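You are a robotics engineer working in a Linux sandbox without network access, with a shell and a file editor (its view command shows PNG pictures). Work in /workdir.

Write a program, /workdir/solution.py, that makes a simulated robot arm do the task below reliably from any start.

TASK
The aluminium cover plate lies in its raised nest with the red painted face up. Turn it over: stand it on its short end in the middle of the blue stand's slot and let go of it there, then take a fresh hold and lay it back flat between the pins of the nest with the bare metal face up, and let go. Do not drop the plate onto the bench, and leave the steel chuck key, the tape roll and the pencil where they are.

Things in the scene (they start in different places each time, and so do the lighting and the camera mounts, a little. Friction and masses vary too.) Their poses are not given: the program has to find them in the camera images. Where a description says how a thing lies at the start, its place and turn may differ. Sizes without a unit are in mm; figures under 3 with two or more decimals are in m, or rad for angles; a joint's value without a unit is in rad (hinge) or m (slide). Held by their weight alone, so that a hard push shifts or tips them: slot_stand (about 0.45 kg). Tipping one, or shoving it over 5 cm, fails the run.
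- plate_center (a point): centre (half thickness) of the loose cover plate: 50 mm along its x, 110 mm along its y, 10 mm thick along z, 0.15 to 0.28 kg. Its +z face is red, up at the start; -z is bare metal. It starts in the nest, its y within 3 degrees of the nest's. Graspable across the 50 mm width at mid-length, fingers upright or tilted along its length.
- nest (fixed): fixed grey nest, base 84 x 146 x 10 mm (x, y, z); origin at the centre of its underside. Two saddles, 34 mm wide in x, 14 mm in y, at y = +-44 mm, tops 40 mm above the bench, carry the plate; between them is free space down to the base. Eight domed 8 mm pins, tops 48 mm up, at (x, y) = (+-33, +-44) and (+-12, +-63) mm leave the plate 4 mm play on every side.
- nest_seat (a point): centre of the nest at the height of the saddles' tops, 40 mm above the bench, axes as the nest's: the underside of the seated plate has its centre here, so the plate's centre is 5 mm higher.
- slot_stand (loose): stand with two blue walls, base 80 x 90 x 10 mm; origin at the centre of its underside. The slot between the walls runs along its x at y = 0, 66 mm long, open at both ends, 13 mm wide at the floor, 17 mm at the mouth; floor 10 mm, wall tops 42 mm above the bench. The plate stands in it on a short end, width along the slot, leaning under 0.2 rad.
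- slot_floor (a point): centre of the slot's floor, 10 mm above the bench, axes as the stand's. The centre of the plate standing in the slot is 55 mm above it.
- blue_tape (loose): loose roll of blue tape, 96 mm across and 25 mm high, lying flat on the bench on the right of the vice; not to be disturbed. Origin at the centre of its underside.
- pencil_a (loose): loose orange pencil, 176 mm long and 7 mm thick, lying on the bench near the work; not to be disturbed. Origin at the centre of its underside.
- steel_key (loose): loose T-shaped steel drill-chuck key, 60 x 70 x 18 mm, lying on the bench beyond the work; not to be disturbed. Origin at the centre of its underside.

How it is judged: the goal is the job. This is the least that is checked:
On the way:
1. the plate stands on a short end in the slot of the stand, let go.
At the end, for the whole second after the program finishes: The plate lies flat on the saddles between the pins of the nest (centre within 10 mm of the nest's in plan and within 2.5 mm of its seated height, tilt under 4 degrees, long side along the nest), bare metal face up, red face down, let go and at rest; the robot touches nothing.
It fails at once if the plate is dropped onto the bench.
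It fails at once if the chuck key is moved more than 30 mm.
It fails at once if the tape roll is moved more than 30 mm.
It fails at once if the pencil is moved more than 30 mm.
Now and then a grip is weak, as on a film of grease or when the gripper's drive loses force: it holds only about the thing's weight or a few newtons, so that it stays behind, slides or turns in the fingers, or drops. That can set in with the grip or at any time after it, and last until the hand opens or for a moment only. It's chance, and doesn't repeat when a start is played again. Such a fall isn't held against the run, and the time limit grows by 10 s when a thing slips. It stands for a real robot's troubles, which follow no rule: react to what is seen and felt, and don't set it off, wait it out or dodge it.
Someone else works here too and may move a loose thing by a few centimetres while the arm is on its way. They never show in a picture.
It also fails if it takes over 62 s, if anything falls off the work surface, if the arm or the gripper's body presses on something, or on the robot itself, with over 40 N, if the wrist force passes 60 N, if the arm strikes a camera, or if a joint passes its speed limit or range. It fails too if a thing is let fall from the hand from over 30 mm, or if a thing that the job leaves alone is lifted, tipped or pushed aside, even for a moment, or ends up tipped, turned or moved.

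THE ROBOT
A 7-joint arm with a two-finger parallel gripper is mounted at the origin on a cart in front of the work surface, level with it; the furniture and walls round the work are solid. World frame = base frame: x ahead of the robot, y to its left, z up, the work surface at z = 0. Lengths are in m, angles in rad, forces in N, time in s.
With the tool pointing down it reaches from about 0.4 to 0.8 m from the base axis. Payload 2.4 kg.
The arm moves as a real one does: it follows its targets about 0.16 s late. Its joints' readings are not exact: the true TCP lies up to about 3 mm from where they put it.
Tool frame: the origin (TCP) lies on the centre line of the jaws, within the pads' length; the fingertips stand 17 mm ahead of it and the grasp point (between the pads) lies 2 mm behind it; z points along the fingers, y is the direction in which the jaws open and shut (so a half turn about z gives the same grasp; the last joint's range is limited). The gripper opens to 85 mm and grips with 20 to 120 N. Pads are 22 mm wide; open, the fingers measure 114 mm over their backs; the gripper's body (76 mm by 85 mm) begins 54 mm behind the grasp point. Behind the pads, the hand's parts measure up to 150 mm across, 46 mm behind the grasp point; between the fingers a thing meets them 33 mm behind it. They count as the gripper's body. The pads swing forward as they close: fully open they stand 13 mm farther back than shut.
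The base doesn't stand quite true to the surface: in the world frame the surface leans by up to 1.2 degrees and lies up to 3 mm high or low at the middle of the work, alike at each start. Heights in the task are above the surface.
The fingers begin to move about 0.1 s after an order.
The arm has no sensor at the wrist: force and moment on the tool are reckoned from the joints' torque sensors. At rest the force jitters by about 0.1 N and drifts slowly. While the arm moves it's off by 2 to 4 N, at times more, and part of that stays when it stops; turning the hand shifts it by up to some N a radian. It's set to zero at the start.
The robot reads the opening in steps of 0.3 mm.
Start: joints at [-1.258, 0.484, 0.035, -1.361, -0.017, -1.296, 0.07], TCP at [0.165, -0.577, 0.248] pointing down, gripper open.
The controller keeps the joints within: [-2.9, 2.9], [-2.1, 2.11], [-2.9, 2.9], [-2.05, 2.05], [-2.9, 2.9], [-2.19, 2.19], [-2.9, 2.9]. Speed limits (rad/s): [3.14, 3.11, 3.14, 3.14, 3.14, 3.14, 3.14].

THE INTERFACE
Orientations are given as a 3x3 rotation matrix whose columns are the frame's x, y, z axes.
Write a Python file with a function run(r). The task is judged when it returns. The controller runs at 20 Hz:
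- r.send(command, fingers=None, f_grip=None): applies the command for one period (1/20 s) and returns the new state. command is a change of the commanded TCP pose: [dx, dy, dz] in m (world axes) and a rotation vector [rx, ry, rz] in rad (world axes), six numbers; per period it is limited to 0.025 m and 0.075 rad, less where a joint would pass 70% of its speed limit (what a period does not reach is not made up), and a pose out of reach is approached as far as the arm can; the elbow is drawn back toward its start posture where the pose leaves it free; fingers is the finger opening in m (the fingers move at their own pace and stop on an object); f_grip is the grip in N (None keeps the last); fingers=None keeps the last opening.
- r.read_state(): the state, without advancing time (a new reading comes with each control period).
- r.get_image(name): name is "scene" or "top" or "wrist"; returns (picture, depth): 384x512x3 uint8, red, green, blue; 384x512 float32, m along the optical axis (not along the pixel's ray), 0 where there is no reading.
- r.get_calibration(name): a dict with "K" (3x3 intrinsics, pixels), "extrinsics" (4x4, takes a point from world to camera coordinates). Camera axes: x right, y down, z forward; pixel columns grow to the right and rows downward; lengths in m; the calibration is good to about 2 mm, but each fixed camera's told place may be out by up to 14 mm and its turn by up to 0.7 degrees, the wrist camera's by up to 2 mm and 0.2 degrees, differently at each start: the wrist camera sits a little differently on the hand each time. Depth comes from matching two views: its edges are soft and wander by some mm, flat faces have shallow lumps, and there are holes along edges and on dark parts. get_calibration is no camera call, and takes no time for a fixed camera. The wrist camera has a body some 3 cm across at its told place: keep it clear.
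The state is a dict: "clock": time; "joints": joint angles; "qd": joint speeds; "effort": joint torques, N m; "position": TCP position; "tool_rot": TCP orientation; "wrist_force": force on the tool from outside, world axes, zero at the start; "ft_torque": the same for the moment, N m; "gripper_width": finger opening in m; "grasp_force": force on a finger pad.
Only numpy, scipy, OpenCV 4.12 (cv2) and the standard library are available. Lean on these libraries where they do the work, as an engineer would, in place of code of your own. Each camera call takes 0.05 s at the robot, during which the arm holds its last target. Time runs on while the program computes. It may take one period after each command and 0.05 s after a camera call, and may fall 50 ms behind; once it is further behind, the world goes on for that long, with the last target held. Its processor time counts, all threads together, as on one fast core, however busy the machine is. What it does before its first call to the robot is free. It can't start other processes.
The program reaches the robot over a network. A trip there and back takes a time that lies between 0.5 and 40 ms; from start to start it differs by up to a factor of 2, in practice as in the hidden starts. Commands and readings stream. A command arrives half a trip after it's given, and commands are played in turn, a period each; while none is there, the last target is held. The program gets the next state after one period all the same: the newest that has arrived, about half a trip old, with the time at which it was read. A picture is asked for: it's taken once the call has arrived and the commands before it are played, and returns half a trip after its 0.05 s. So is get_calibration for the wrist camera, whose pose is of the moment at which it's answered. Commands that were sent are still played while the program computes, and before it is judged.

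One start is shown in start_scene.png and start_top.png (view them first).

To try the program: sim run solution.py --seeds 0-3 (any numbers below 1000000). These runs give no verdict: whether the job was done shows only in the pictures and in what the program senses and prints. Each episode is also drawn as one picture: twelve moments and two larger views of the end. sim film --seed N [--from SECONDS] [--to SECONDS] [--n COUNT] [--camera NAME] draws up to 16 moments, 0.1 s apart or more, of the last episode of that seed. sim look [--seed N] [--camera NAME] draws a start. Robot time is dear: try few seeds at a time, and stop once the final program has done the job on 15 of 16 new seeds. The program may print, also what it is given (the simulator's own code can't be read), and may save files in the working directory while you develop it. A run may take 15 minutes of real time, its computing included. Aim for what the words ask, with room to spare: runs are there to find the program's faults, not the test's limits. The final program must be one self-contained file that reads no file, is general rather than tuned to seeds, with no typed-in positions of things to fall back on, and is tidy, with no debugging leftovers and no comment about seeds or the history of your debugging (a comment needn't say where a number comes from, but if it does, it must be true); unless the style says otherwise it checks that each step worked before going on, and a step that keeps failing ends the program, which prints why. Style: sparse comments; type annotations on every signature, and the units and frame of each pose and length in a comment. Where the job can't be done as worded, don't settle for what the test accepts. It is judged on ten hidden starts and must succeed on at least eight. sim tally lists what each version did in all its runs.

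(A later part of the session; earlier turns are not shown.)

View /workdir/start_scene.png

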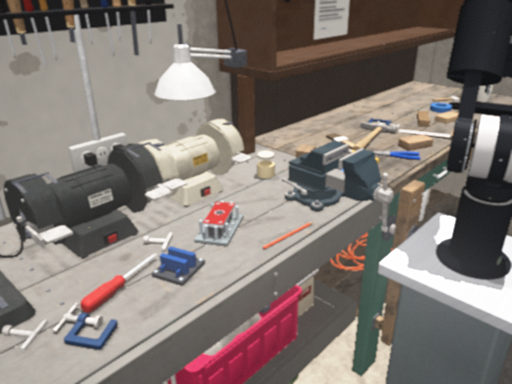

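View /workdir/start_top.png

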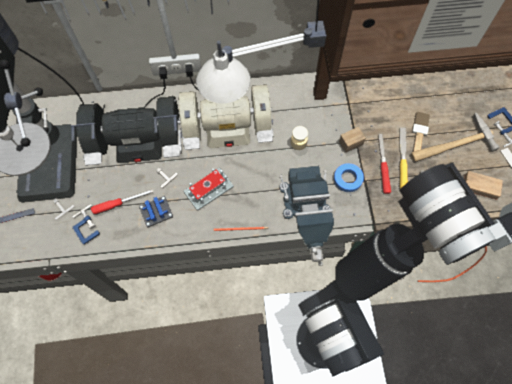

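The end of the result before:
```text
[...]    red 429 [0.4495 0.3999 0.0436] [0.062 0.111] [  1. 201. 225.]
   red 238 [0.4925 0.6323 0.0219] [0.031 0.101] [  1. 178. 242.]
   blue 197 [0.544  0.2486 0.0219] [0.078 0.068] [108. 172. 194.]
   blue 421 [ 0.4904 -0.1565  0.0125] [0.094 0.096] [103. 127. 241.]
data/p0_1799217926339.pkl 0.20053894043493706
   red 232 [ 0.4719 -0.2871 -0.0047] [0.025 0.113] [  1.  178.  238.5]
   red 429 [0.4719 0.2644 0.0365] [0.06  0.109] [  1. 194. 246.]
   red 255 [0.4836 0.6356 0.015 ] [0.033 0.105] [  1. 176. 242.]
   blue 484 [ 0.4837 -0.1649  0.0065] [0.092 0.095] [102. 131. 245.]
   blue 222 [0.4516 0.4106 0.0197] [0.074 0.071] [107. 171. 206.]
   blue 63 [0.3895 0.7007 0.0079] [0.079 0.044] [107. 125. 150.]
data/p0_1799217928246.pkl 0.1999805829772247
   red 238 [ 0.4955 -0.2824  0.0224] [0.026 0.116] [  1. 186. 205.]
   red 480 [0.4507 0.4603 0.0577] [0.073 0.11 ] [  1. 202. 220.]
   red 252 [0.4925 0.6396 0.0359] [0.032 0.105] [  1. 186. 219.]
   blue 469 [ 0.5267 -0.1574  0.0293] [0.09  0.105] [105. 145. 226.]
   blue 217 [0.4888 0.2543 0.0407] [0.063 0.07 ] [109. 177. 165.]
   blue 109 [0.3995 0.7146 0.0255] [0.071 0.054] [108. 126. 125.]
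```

```bash
cd /workdir; cat > dev/p1.py <<'E'
import numpy as np, pickle, time
from scipy.spatial.transform import Rotation as Rot
def run(r):
    log=[];shots=[]
    s=r.read_state(); C=[s['position'].copy(),s['tool_rot'].copy()]
    def step(p,R,**k):
        d=np.r_[p-C[0],Rot.from_matrix(R@C[1].T).as_rotvec()]
        s=r.send(d,**k);C[0]=p;C[1]=R;log.append((s,p,R));return s
    def move(p,R,v=0.35,w=1.1):
        p=np.array(p,float);p0,R0=C;rv=Rot.from_matrix(R@R0.T).as_rotvec()
        n=int(max(np.linalg.norm(p-p0)/v,np.linalg.norm(rv)/w)*1.5*20)+4
        for i in range(1,n+1):
            t=i/n;t=t*t*(3-2*t);step(p0+t*(p-p0),Rot.from_rotvec(rv*t).as_matrix()@R0)
    def hold(n,**k):
        for i in range(n): step(*C,**k)
    def shot(tag):
        hold(10)
        d={'tag':tag,'s':r.read_state()}
        for n in ('wrist','scene','top'): d[n]=r.get_image(n)+(r.get_calibration(n),)
        shots.append(d);s=d['s']
        print(tag,round(s['clock'],2),s['joints'].round(2),(s['position']-C[0]).round(4),Rot.from_matrix(s['tool_rot']@C[1].T).as_rotvec().round(4),s['wrist_force'].round(1))
    def H(yaw,tilt):
        # tool x -> +b, hand leans to +b for tilt>0
        a=np.array([np.cos(yaw),np.sin(yaw),0]);b=np.array([-a[1],a[0],0]);z=np.array([0,0,1.])
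        tz=-(np.sin(tilt)*b+np.cos(tilt)*z);tx=np.cos(tilt)*b-np.sin(tilt)*z
        tx=-tx
        return np.c_[tx,np.cross(tz,tx),tz]
    move([0.42,-0.25,0.3],H(0.3,0))
    move([0.49,0.25,0.2],H(0.05,0));shot('over')
    move([0.494,0.206,0.13],H(0.05,0));shot('low')
    move([0.494,0.206+0.06,0.05+0.06],H(0.05,0.785));shot('pre')
    move([0.494,0.3,0.2],H(0.05,0.))
    move([0.499,0.421,0.13],H(0.35,0));shot('stand')
    move([0.499,0.421,0.13],H(0.35,-0.785));shot('stand-')
    move([0.499,0.46,0.13],H(0.35,0.785));shot('stand+')
    hold(1,fingers=0.0);hold(20);shot('shut')
    pickle.dump((log,shots),open('/workdir/data/p1.pkl','wb'))
E
sim run dev/p1.py --seeds 0
```

```text
seed 0: ran (18.72 s, 0.08 s of it while the program computed)
  peaks (forces smoothed over 0.04 s; joint_speed as a share of its limit): {'wrist_N': 1.09, 'joint_speed': 0.28}
  printed:
    over 4.85 [ 0.36  0.38  0.23 -1.63 -0.1  -1.14  2.14] [ 0.0002 -0.0008  0.0012] [-0.0022 -0.0006 -0.0009] [-0.4 -0.8 -1. ]
    low 6.06 [ 0.37  0.45  0.12 -1.73 -0.06 -0.96  2.03] [-0.0006 -0.0008  0.0008] [-0.0024  0.0009 -0.0002] [ 0.5  0.7 -1. ]
    pre 7.96 [ 0.85  0.89 -0.05 -1.32 -0.5  -1.53  2.51] [ 0.0004 -0.0009  0.0018] [-0.002  -0.0013 -0.0007] [ 1.7 -0.2 -4. ]
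    stand 10.62 [ 0.68  0.68  0.13 -1.34 -0.09 -1.12  2.03] [ 0.0004 -0.0006  0.0018] [-0.0016 -0.002   0.0002] [-1.3  0.5 -0.6]
    stand- 12.53 [ 0.13  0.68  0.42 -1.52  0.63 -0.99  1.31] [-0.0004  0.0002  0.0013] [-0.0012 -0.0009  0.001 ] [-0.7  0.4  1.8]
    stand+ 15.47 [ 1.06  1.13 -0.08 -0.8  -0.53 -1.72  2.29] [ 0.0007 -0.0007  0.0018] [-0.0018 -0.0024 -0.0001] [-1.5 -1.9 -3. ]
    shut 17.18 [ 1.06  1.13 -0.1  -0.8  -0.52 -1.72  2.28] [ 0.     -0.0004  0.001 ] [-0.0018 -0.0007 -0.0001] [-0.5 -1.1 -3.4]
seed 0 drawn, picture: /workdir/pics/film_9_0.png
1 run
```

```bash
cd /workdir; cat > dev/v2.py <<'E'
import numpy as np, pickle, glob, cv2
from scipy.optimize import least_squares
from scipy.spatial.transform import Rotation as Rot
np.set_printoptions(precision=4,suppress=True,linewidth=150)
log,shots=pickle.load(open('data/p1.pkl','rb'))
rows=[]
for d in shots[:6]:
    im,dep,cal=d['wrist']
    rows.append(np.hstack([im[...,::-1],cv2.applyColorMap((np.clip(dep/0.5,0,1)*255).astype(np.uint8),cv2.COLORMAP_TURBO)]))
cv2.imwrite('pics/a.png',np.hstack([np.vstack(rows[:3]),np.vstack(rows[3:])]))
cv2.imwrite('pics/b.png',np.vstack([np.hstack([d[n][0] for d in (shots[2],shots[4],shots[5])]) for n in('scene','top')])[...,::-1])
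Q=np.array([l[0]['joints'] for l in log]);P=np.array([l[0]['position'] for l in log]);R=np.array([l[0]['tool_rot'] for l in log])
def fk(q,x,sg):
    T=np.eye(4)
    for i in range(7):
        A=np.eye(4);A[:3,3]=[x[2*i],0,x[2*i+1]];A[:3,:3]=Rot.from_rotvec(np.eye(3)[2 if i%2==0 else 1]*q[i]*sg[i]).as_matrix();T=T@A
    return T
sg=[1,1,1,-1,1,-1,1]
for i in (0,150,300): print(fk(Q[i],np.zeros(14),sg)[:3,:3].T@R[i])
def res(x): return np.r_[np.concatenate([fk(q,x,sg)[:3,3]-p for q,p in zip(Q[::5],P[::5])]),1e-5*x]
o=least_squares(res,np.zeros(14));print(o.x.reshape(-1,2),abs(o.fun).max())
E
python3 dev/v2.py
```

View /workdir/pics/a.png

View /workdir/pics/b.png

View /workdir/pics/film_9_0.png

```text
[[-1.     -0.0006  0.    ]
 [ 0.0006 -1.     -0.    ]
 [ 0.      0.      1.    ]]
[[-1.     -0.0006 -0.    ]
 [ 0.0006 -1.     -0.    ]
 [-0.     -0.      1.    ]]
[[-1.     -0.0006  0.    ]
 [ 0.0006 -1.      0.    ]
 [ 0.      0.      1.    ]]
[[ 0.0044  0.138 ]
 [-0.0237  0.138 ]
 [ 0.2009  0.2185]
 [-0.1963  0.2187]
 [-0.0824  0.2343]
 [ 0.0365  0.2341]
 [ 0.0448  0.3257]] 0.043674610897709965
```

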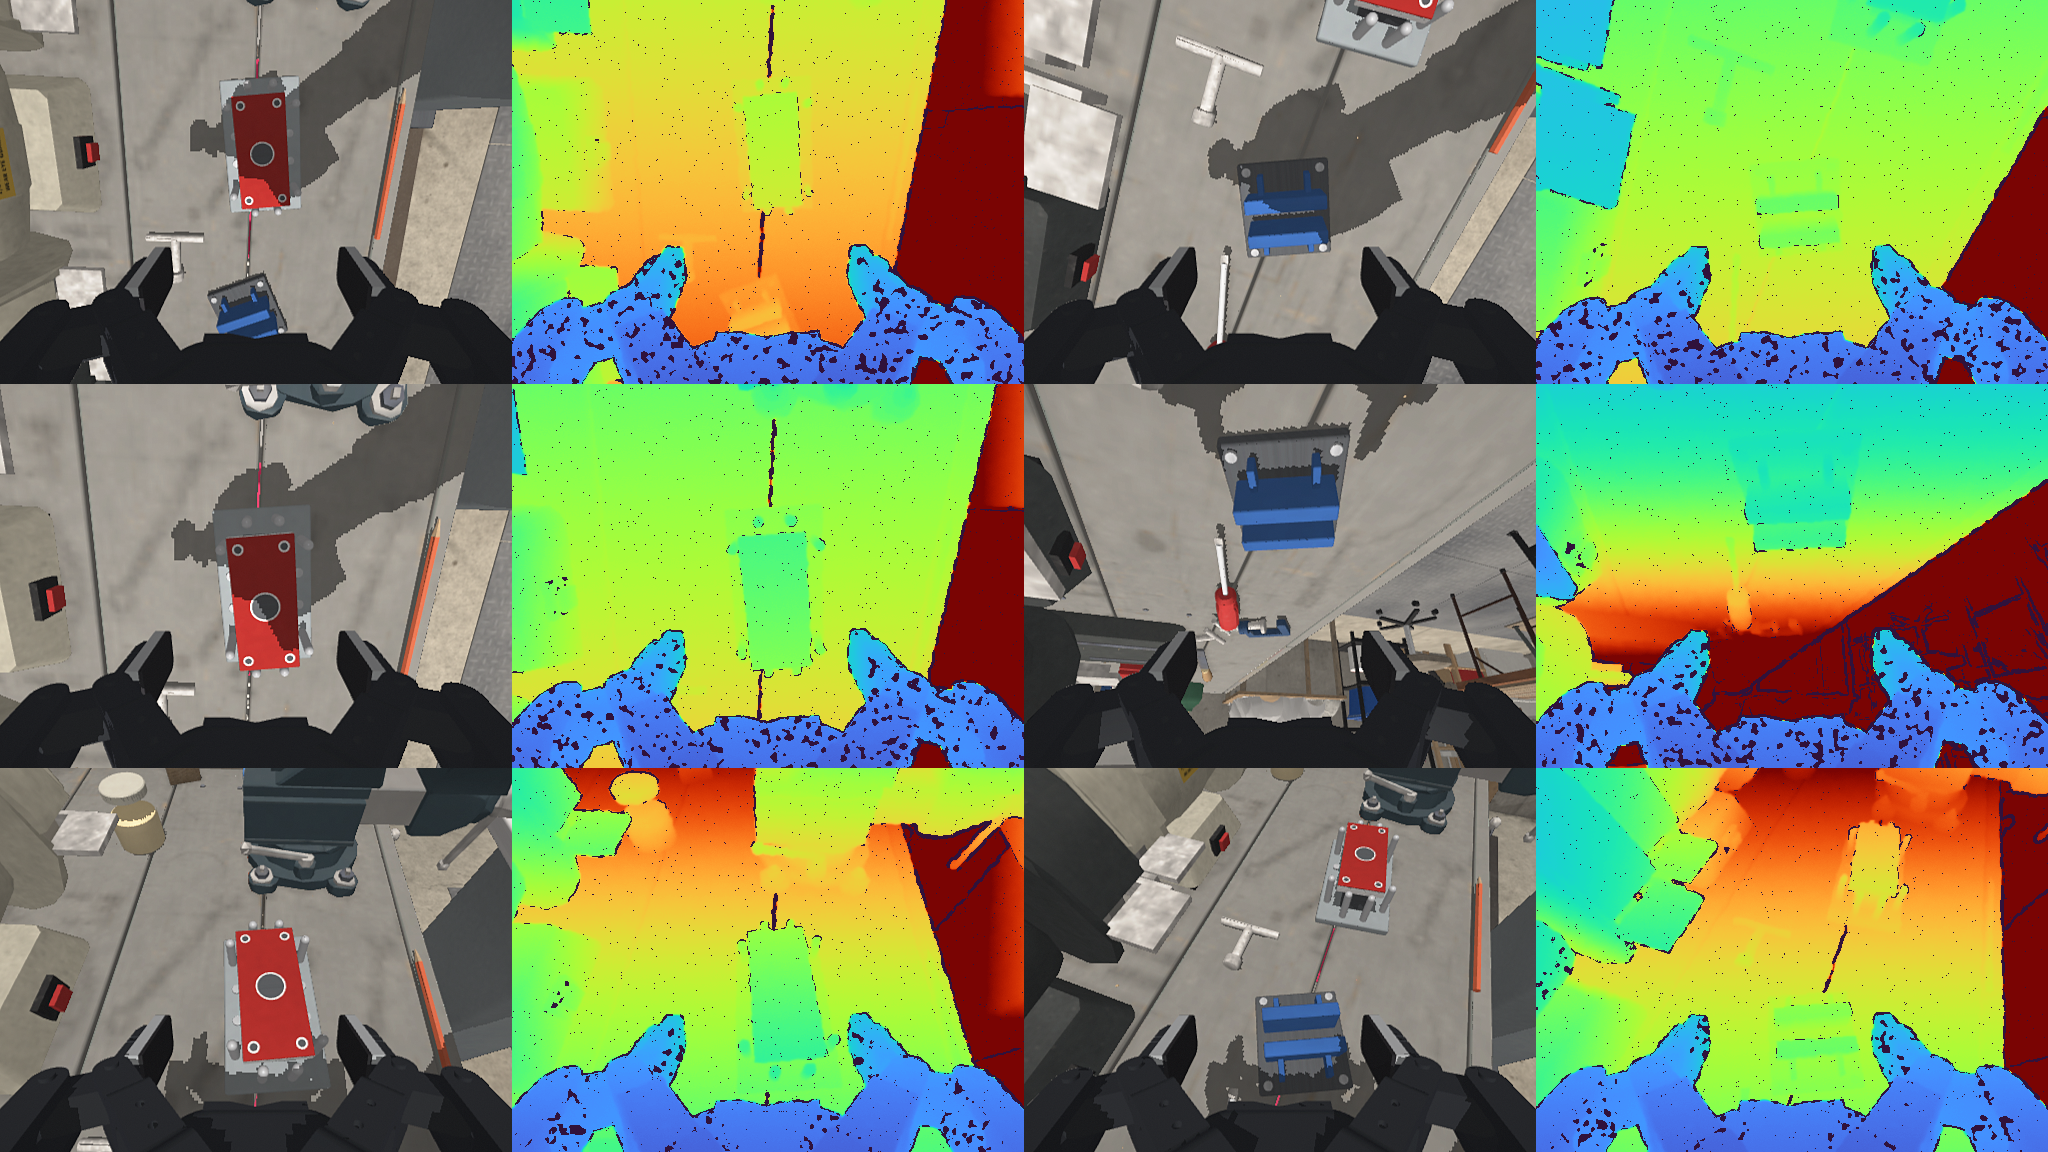

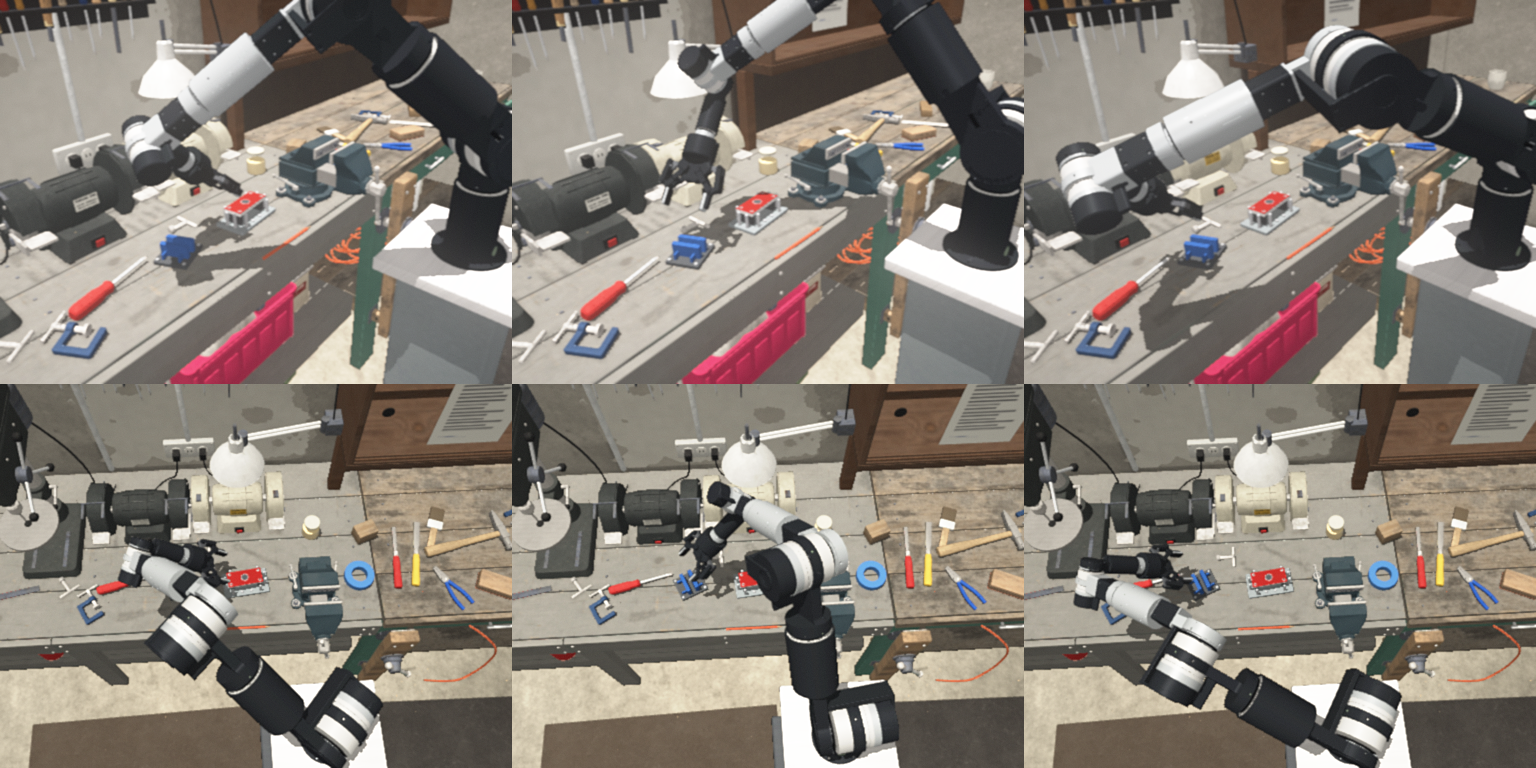

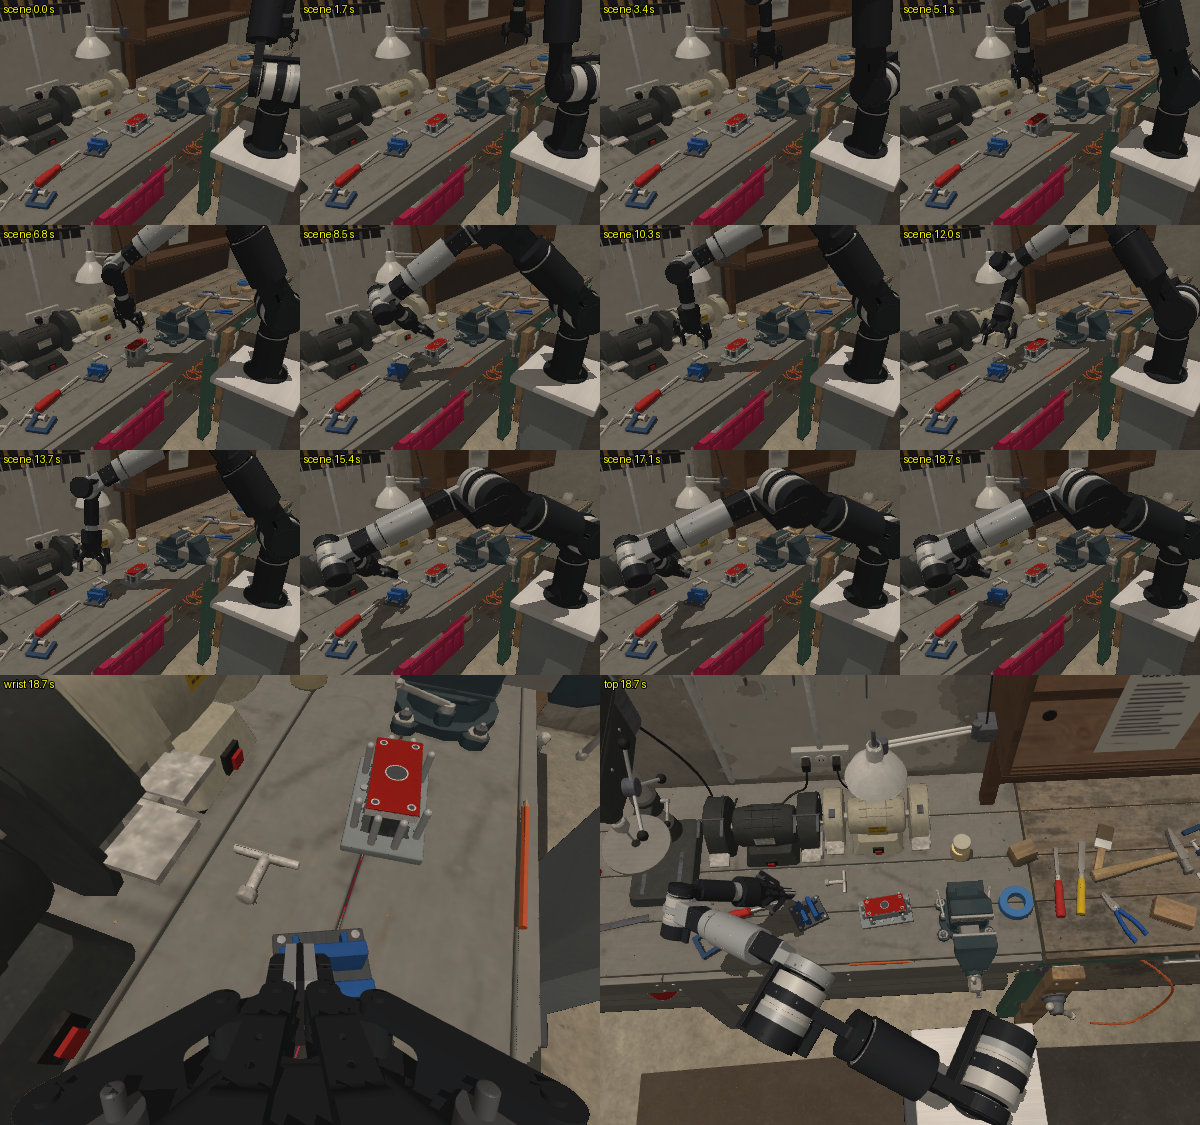

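```bash
cd /workdir; cat > dev/v3.py <<'E'
import numpy as np, pickle, glob, cv2
from scipy.optimize import least_squares
from scipy.spatial.transform import Rotation as Rot
np.set_printoptions(precision=4,suppress=True,linewidth=150)
log,shots=pickle.load(open('data/p1.pkl','rb'))
Q=np.array([l[0]['joints'] for l in log]);P=np.array([l[0]['position'] for l in log]);R=np.array([l[0]['tool_rot'] for l in log])
def fk(q,x,sg):
    T=np.eye(4)
    for i in range(7):
        A=np.eye(4);A[:3,3]=x[3*i:3*i+3];A[:3,:3]=Rot.from_rotvec(np.eye(3)[2 if i%2==0 else 1]*q[i]*sg[i]).as_matrix();T=T@A
    return T[:3,3]+T[:3,:3]@x[21:]
sg=[1,1,1,-1,1,-1,1]
def res(x): return np.r_[np.concatenate([fk(q,x,sg)-p for q,p in zip(Q[::5],P[::5])]),1e-5*x]
o=least_squares(res,np.zeros(24));print(o.x.reshape(-1,3),abs(o.fun).max())
def cloud(dep,cal):
    K=cal['K'];T=np.linalg.inv(cal['extrinsics'])
    v,u=np.indices(dep.shape)
    P=np.stack([(u-K[0,2])/K[0,0]*dep,(v-K[1,2])/K[1,1]*dep,dep],-1)
    return P@T[:3,:3].T+T[:3,3]
rows=[]
for d,c in zip(shots[:6],[(260,150),(265,220),(270,220),(262,205),(262,110),(282,270)]):
    im,dep,cal=d['wrist'];Z=cloud(dep,cal)[...,2]
    z=cv2.applyColorMap((np.clip((Z+0.01)/0.07,0,1)*255).astype(np.uint8),cv2.COLORMAP_TURBO)
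    sl=np.s_[c[1]-100:c[1]+100,c[0]-80:c[0]+80]
    rows.append(cv2.resize(np.hstack([im[sl][...,::-1],z[sl]]),None,fx=3,fy=3,interpolation=cv2.INTER_NEAREST))
    h=cv2.cvtColor(im,cv2.COLOR_RGB2HSV).astype(int)
    m=(((h[...,0]<6)|(h[...,0]>172))&(h[...,1]>130)&(dep>0)&(Z>0.03)&(Z<0.07))
    X=cloud(dep,cal); m&=np.linalg.norm(X[...,:2]-[0.494,0.206],axis=-1)<0.08
    m=cv2.erode(m.astype(np.uint8),np.ones((5,5)))>0
    if m.sum()>300:
        p=X[m];A=np.c_[p[:,:2]-[0.494,0.206],np.ones(len(p))];w=np.linalg.lstsq(A,p[:,2],rcond=None)[0];print(d['tag'],'plate',w,(A@w-p[:,2]).std(),cv2.minAreaRect(p[:,:2].astype(np.float32)))
    m=(abs(Z)<0.012)&(dep>0)&(dep<0.4);p=X[m]
    for k in range(4):
        A=np.c_[p[:,:2]-[0.494,0.206],np.ones(len(p))];w=np.linalg.lstsq(A,p[:,2],rcond=None)[0];e=A@w-p[:,2];p=p[abs(e)<2.5*e.std()]
    print(d['tag'],'bench',w,e.std())
cv2.imwrite('pics/a.png',np.hstack([np.vstack(rows[:3]),np.vstack(rows[3:])]))
print([ (round(l[0]['clock'],2),round(l[0]['gripper_width'],4),round(l[0]['grasp_force'],1)) for l in log[-31:]])
E
python3 dev/v3.py
```

View /workdir/pics/a.png

```text
[[-0.      0.      0.1338]
 [-0.      0.0382  0.1338]
 [-0.      0.0382  0.2199]
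 [ 0.     -0.0322  0.2199]
 [-0.     -0.0322  0.2033]
 [ 0.     -0.0232  0.2033]
 [-0.     -0.0231  0.1487]
 [-0.      0.      0.1487]] 2.1993000227512286e-06
over plate [0.0021 0.0136 0.0547] 0.0007042051269786319 ((0.484942764043808, 0.2105165421962738), (0.045312196016311646, 0.10505892336368561), 7.503790855407715)
over bench [0.0025 0.0148 0.0047] 0.0007718902379754227
low plate [0.0043 0.0152 0.0548] 0.000626730976136 ((0.48525699973106384, 0.21027502417564392), (0.04632553458213806, 0.10584692656993866), 7.211329936981201)
low bench [0.0029 0.0152 0.0048] 0.0007111294166028775
pre plate [-0.0016  0.0158  0.0549] 0.0006297262549981083 ((0.4847239553928375, 0.21126048266887665), (0.046335913240909576, 0.10608360916376114), 7.762264728546143)
pre bench [-0.001   0.015   0.0051] 0.0007022198150845012
stand plate [-0.0034  0.0659  0.0511] 0.0007482641808846191 ((0.47570380568504333, 0.26065829396247864), (0.04053732752799988, 0.006862802430987358), 7.509823799133301)
stand bench [0.0008 0.0163 0.004 ] 0.0007011054821103316
stand- bench [0.0015 0.0128 0.004 ] 0.000615912297951884
stand+ plate [-0.0101  0.014   0.0541] 0.0005300227942956841 ((0.4853360056877136, 0.2125854790210724), (0.044830575585365295, 0.10351406782865524), 7.005285263061523)
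stand+ bench [-0.0018  0.0156  0.0043] 0.0007143073277862366
[(15.68, 0.0855, 0.0), (15.73, 0.0855, 0.0), (15.78, 0.0799, 0.0), (15.83, 0.0732, 0.0), (15.88, 0.0662, 0.0), (15.93, 0.059, 0.0), (15.98, 0.0517, 0.0), (16.03, 0.044, 0.0), (16.08, 0.0362, 0.0), (16.13, 0.0281, 0.0), (16.18, 0.0201, 0.0), (16.23, 0.0123, 0.0), (16.28, 0.0046, 0.0), (16.33, 0.0003, 0.0), (16.38, 0.0, 0.0), (16.43, 0.0, 0.0), (16.48, 0.0, 0.0), (16.53, 0.0, 0.0), (16.58, 0.0, 0.0), (16.63, 0.0, 0.0), (16.68, 0.0, 0.0), (16.73, 0.0, 0.0), (16.78, 0.0, 0.0), (16.83, 0.0, 0.0), (16.88, 0.0, 0.0), (16.93, 0.0, 0.0), (16.98, 0.0, 0.0), (17.03, 0.0, 0.0), (17.08, 0.0, 0.0), (17.13, 0.0, 0.0), (17.18, 0.0, 0.0)]
```

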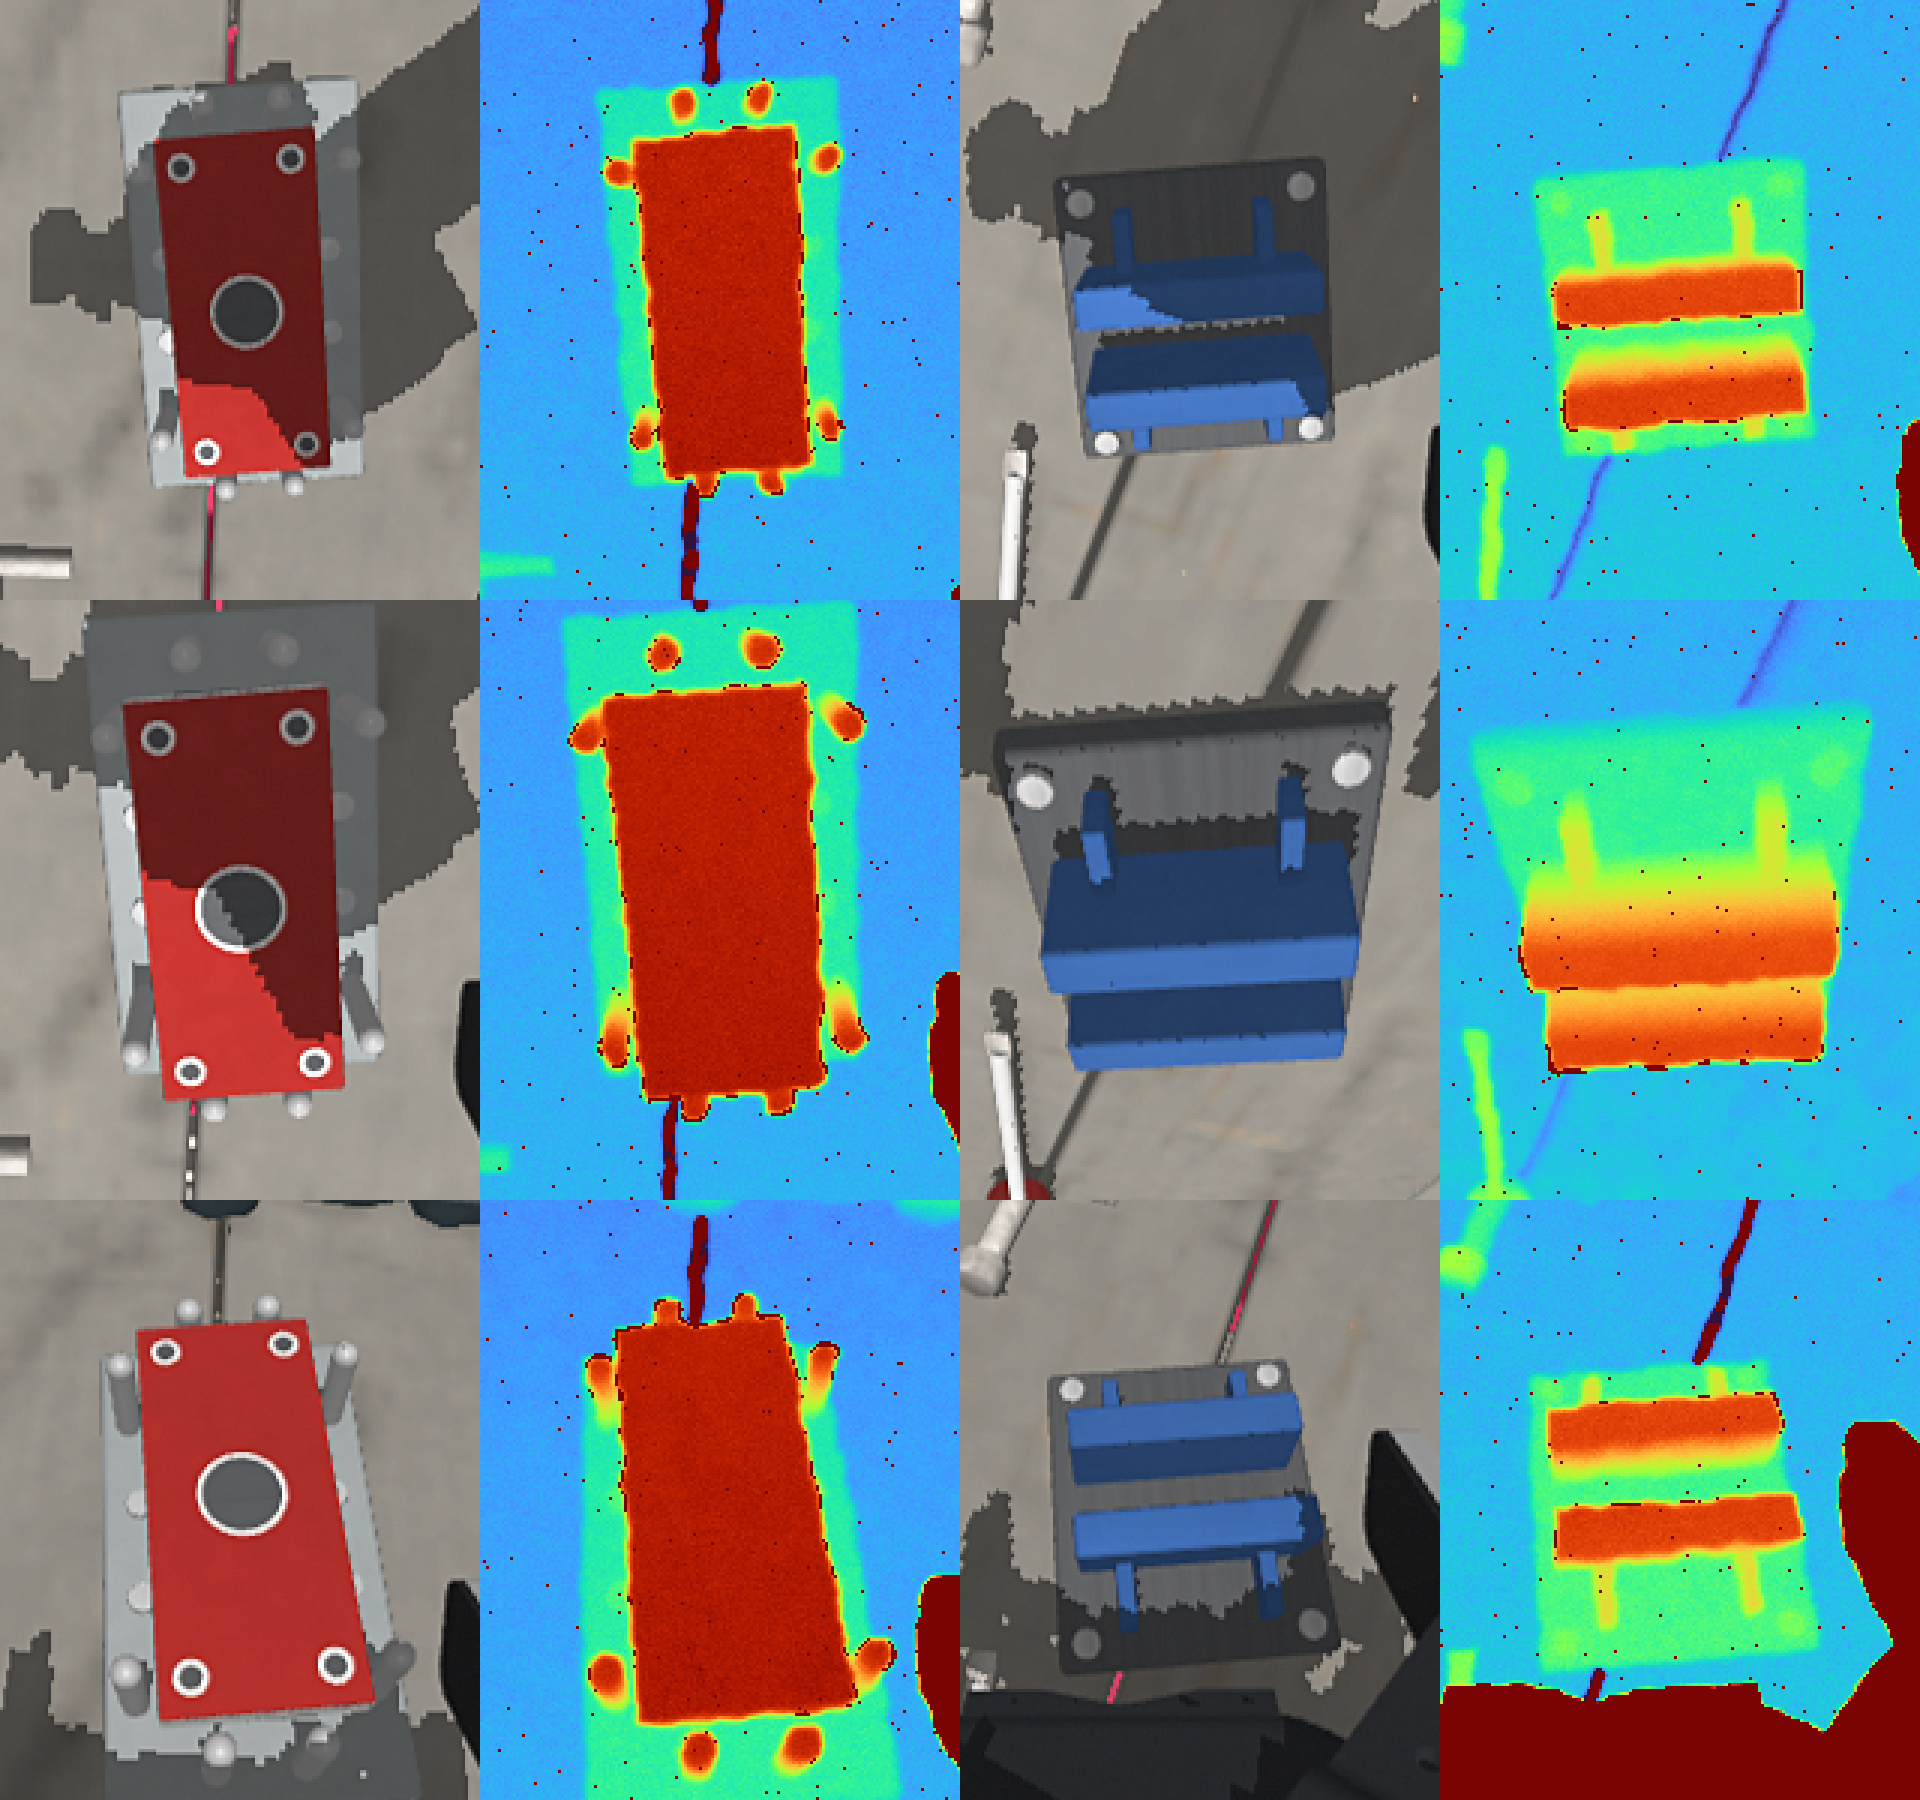

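```bash
cd /workdir; cat > dev/v4.py <<'E'
import numpy as np, pickle, glob, cv2
from scipy.spatial.transform import Rotation as Rot
np.set_printoptions(precision=4,suppress=True,linewidth=150)
log,shots=pickle.load(open('data/p1.pkl','rb'))
L=np.array([[0,0,0],[0,0,.2676],[0,.0764,0],[0,0,.4398],[0,-.0644,0],[0,0,.4066],[0,-.0463,0]])
sg=[1,1,1,-1,1,-1,1]
def frames(q):
    T=np.eye(4);F=[]
    for i in range(7):
        A=np.eye(4);A[:3,3]=L[i];A[:3,:3]=Rot.from_rotvec(np.eye(3)[2 if i%2==0 else 1]*q[i]*sg[i]).as_matrix();T=T@A;F.append(T)
    A=np.diag([-1.,-1,1,1]);A[2,3]=.2974
    return F+[T@A]
def cloud(dep,cal):
    K=cal['K'];T=np.linalg.inv(cal['extrinsics'])
    v,u=np.indices(dep.shape)
    P=np.stack([(u-K[0,2])/K[0,0]*dep,(v-K[1,2])/K[1,1]*dep,dep],-1)
    return P@T[:3,:3].T+T[:3,3]
def good(dep,t):
    return (dep>0)&(cv2.dilate(dep,np.ones((3,3)))-cv2.erode(dep,np.ones((3,3)))<t)
def plot(P,C,ax,lim,S=600,step=0.05):
    im=np.full((S,S,3),(90,60,30),np.uint8);(a0,b0,w)=lim
    u=((P[:,ax[0]]-a0)/w*S).astype(int);v=S-1-((P[:,ax[1]]-b0)/w*S).astype(int)
    for g in np.arange(-1,1,step):
        x=int((g-a0)/w*S);y=S-1-int((g-b0)/w*S)
        cv2.line(im,(x,0),(x,S),(120,90,60));cv2.line(im,(0,y),(S,y),(120,90,60));cv2.putText(im,'%.2f'%g,(x,10),0,.35,(255,255,255));cv2.putText(im,'%.2f'%g,(0,y),0,.35,(255,255,255))
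    k=(u>=0)&(u<S)&(v>=0)&(v<S);im[v[k],u[k]]=np.clip(C[k][:,::-1].astype(int)+90,0,255)
    return im
out=[]
for fi in (4,5):
    PP=[];CC=[]
    for d in shots:
        T=np.linalg.inv(frames(d['s']['joints'])[fi])
        for n in('scene','top'):
            im,dep,cal=d[n];X=cloud(dep,cal);m=good(dep,0.04)&(X[...,2]>0.1)&((X[...,0]<0.6)|(X[...,2]>0.25)&(X[...,0]<0.64))
            P=X[m]@T[:3,:3].T+T[:3,3];k=np.linalg.norm(P[:,:2],axis=1)<0.16
            PP.append(P[k]);CC.append(im[m][k])
    P=np.vstack(PP);C=np.vstack(CC);z0=-0.05 if fi==4 else -0.2
    out.append(np.vstack([plot(P,C,(0,2),(-0.3,z0,0.6)),plot(P,C,(1,2),(-0.3,z0,0.6))]))
d=shots[0];im,dep,cal=d['wrist'];X=cloud(dep,cal);m=good(dep,0.01)&(dep<0.2);P=(X[m]-d['s']['position'])@d['s']['tool_rot']
out.append(np.vstack([plot(P,im[m],(0,2),(-0.1,-0.15,0.2),step=.02),plot(P,im[m],(1,2),(-0.1,-0.15,0.2),step=.02)]))
cv2.imwrite('pics/a.png',np.hstack(out))
# stand profile
out=[]
for d in shots[3:6]:
    im,dep,cal=d['wrist'];X=cloud(dep,cal);h=cv2.cvtColor(im,cv2.COLOR_RGB2HSV).astype(int)
    m=(abs(h[...,0]-110)<10)&(h[...,1]>110)&(X[...,2]>0.043)&(X[...,2]<0.06)&(np.linalg.norm(X[...,:2]-[.49,.42],axis=-1)<.07)
    c,sz,a=cv2.minAreaRect(X[m][:,:2].astype(np.float32));print(c,sz,a)
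    if len(out)==0: c0=c;R=Rot.from_euler('z',a if sz[0]>sz[1] else a-90,degrees=True).as_matrix()
    m=good(dep,0.01)&(np.linalg.norm(X[...,:2]-c0,axis=-1)<.07);P=(X[m]-[*c0,0.0075])@R;k=abs(P[:,0])<0.03
    out.append(np.vstack([plot(P[k],im[m][k],(1,2),(-.06,-.02,.12),step=.01),plot(P[P[:,2]>.013],im[m][P[:,2]>.013],(0,1),(-.06,-.06,.12),step=.01)]))
cv2.imwrite('pics/b.png',np.hstack(out))
# null space gain
Q=np.array([l[0]['joints'] for l in log]);q0=Q[0]
def jac(q):
    F=frames(q);J=np.zeros((6,7))
    for i in range(7):
        a=F[i][:3,2 if i%2==0 else 1]*sg[i];J[:,i]=np.r_[np.cross(a,F[7][:3,3]-F[i][:3,3]),a]
    return J
for i in range(0,len(Q)-2,10):
    n=np.linalg.svd(jac(Q[i]))[2][-1];n*=np.sign(n[2]);print(i,'%.4f %.3f'%(n@(Q[i+2]-Q[i])/2,n@(q0-Q[i])),end=' | ')
E
python3 dev/v4.py
```

View /workdir/pics/a.png

View /workdir/pics/b.png

```text
(0.4908704161643982, 0.4269762635231018) (0.06523683667182922, 0.044068098068237305) 25.438282012939453
(0.49015069007873535, 0.42785435914993286) (0.06623288989067078, 0.048767875880002975) 24.144603729248047
(0.4909083843231201, 0.42537495493888855) (0.06502464413642883, 0.04339498281478882) 25.203697204589844
0 0.0001 0.000 | 10 -0.0006 0.002 | 20 -0.0022 0.044 | 30 -0.0043 0.119 | 40 -0.0044 0.168 | 50 -0.0053 0.238 | 60 -0.0070 0.336 | 70 -0.0088 0.326 | 80 -0.0075 0.195 | 90 -0.0069 0.161 | 100 -0.0056 0.207 | 110 -0.0041 0.121 | 120 -0.0026 0.149 | 130 -0.0040 0.112 | 140 -0.0034 -0.008 | 150 -0.0030 -0.024 | 160 -0.0023 0.027 | 170 -0.0013 0.220 | 180 -0.0003 0.345 | 190 -0.0020 0.176 | 200 -0.0023 0.137 | 210 -0.0018 0.159 | 220 -0.0016 0.186 | 230 -0.0021 0.197 | 240 -0.0014 0.219 | 250 -0.0011 0.236 | 260 -0.0007 0.216 | 270 -0.0005 0.131 | 280 -0.0010 0.026 | 290 -0.0007 0.004 | 300 -0.0008 0.009 | 310 -0.0006 0.014 | 320 -0.0005 0.018 |
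```

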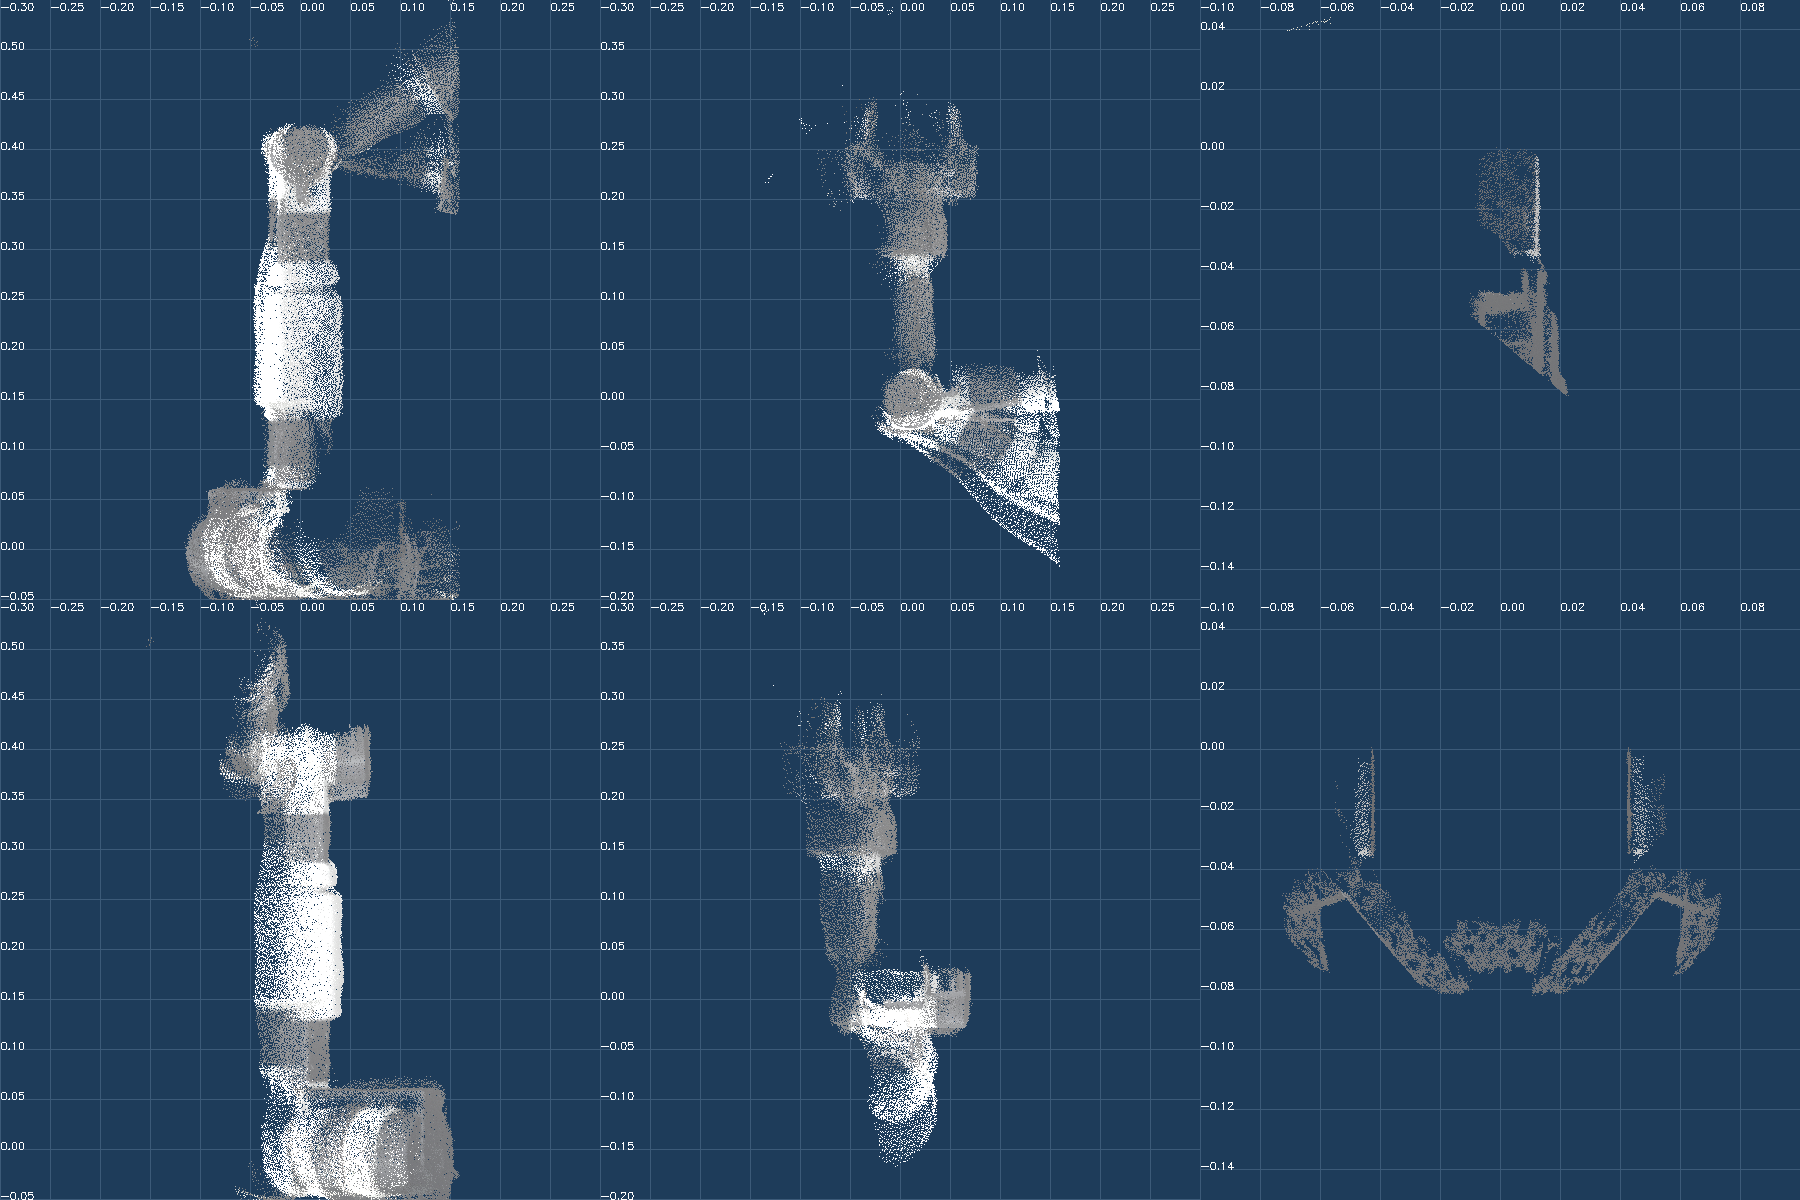

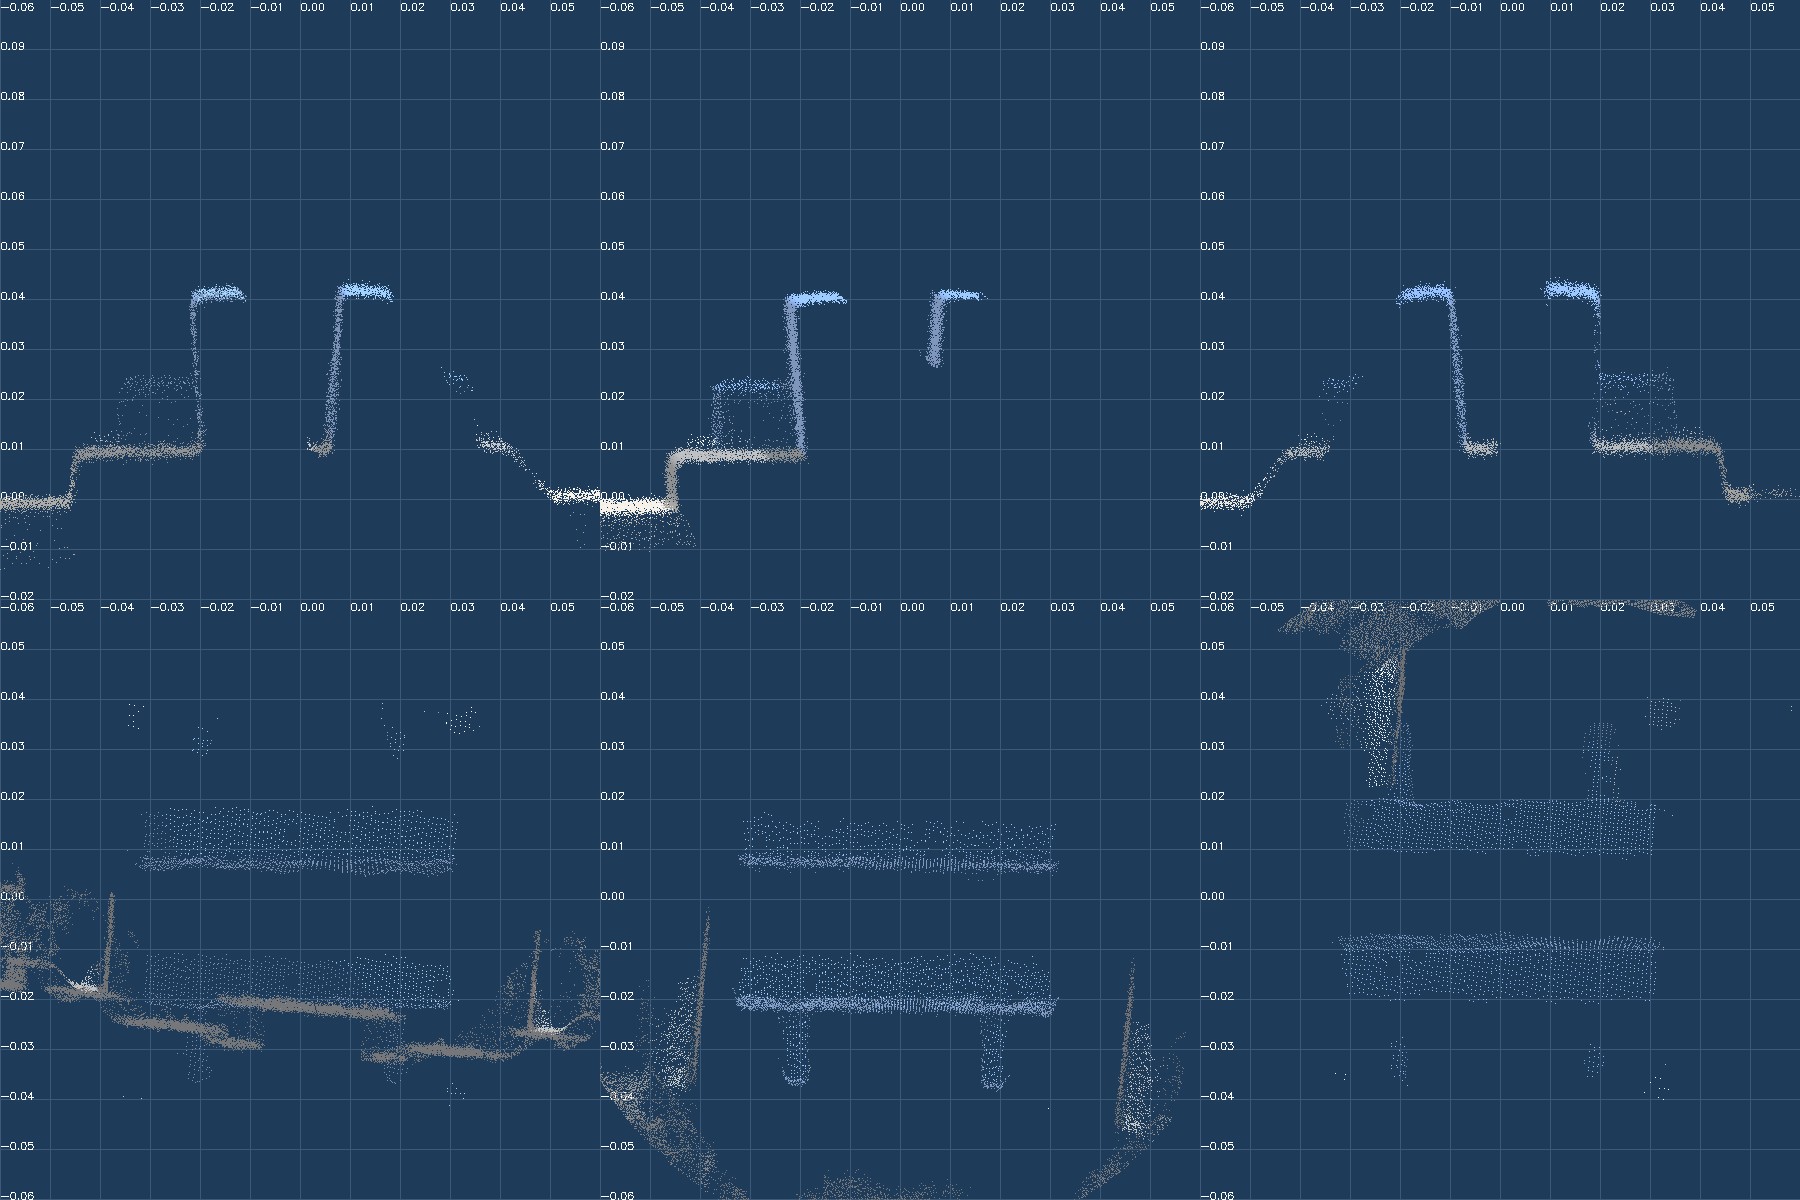

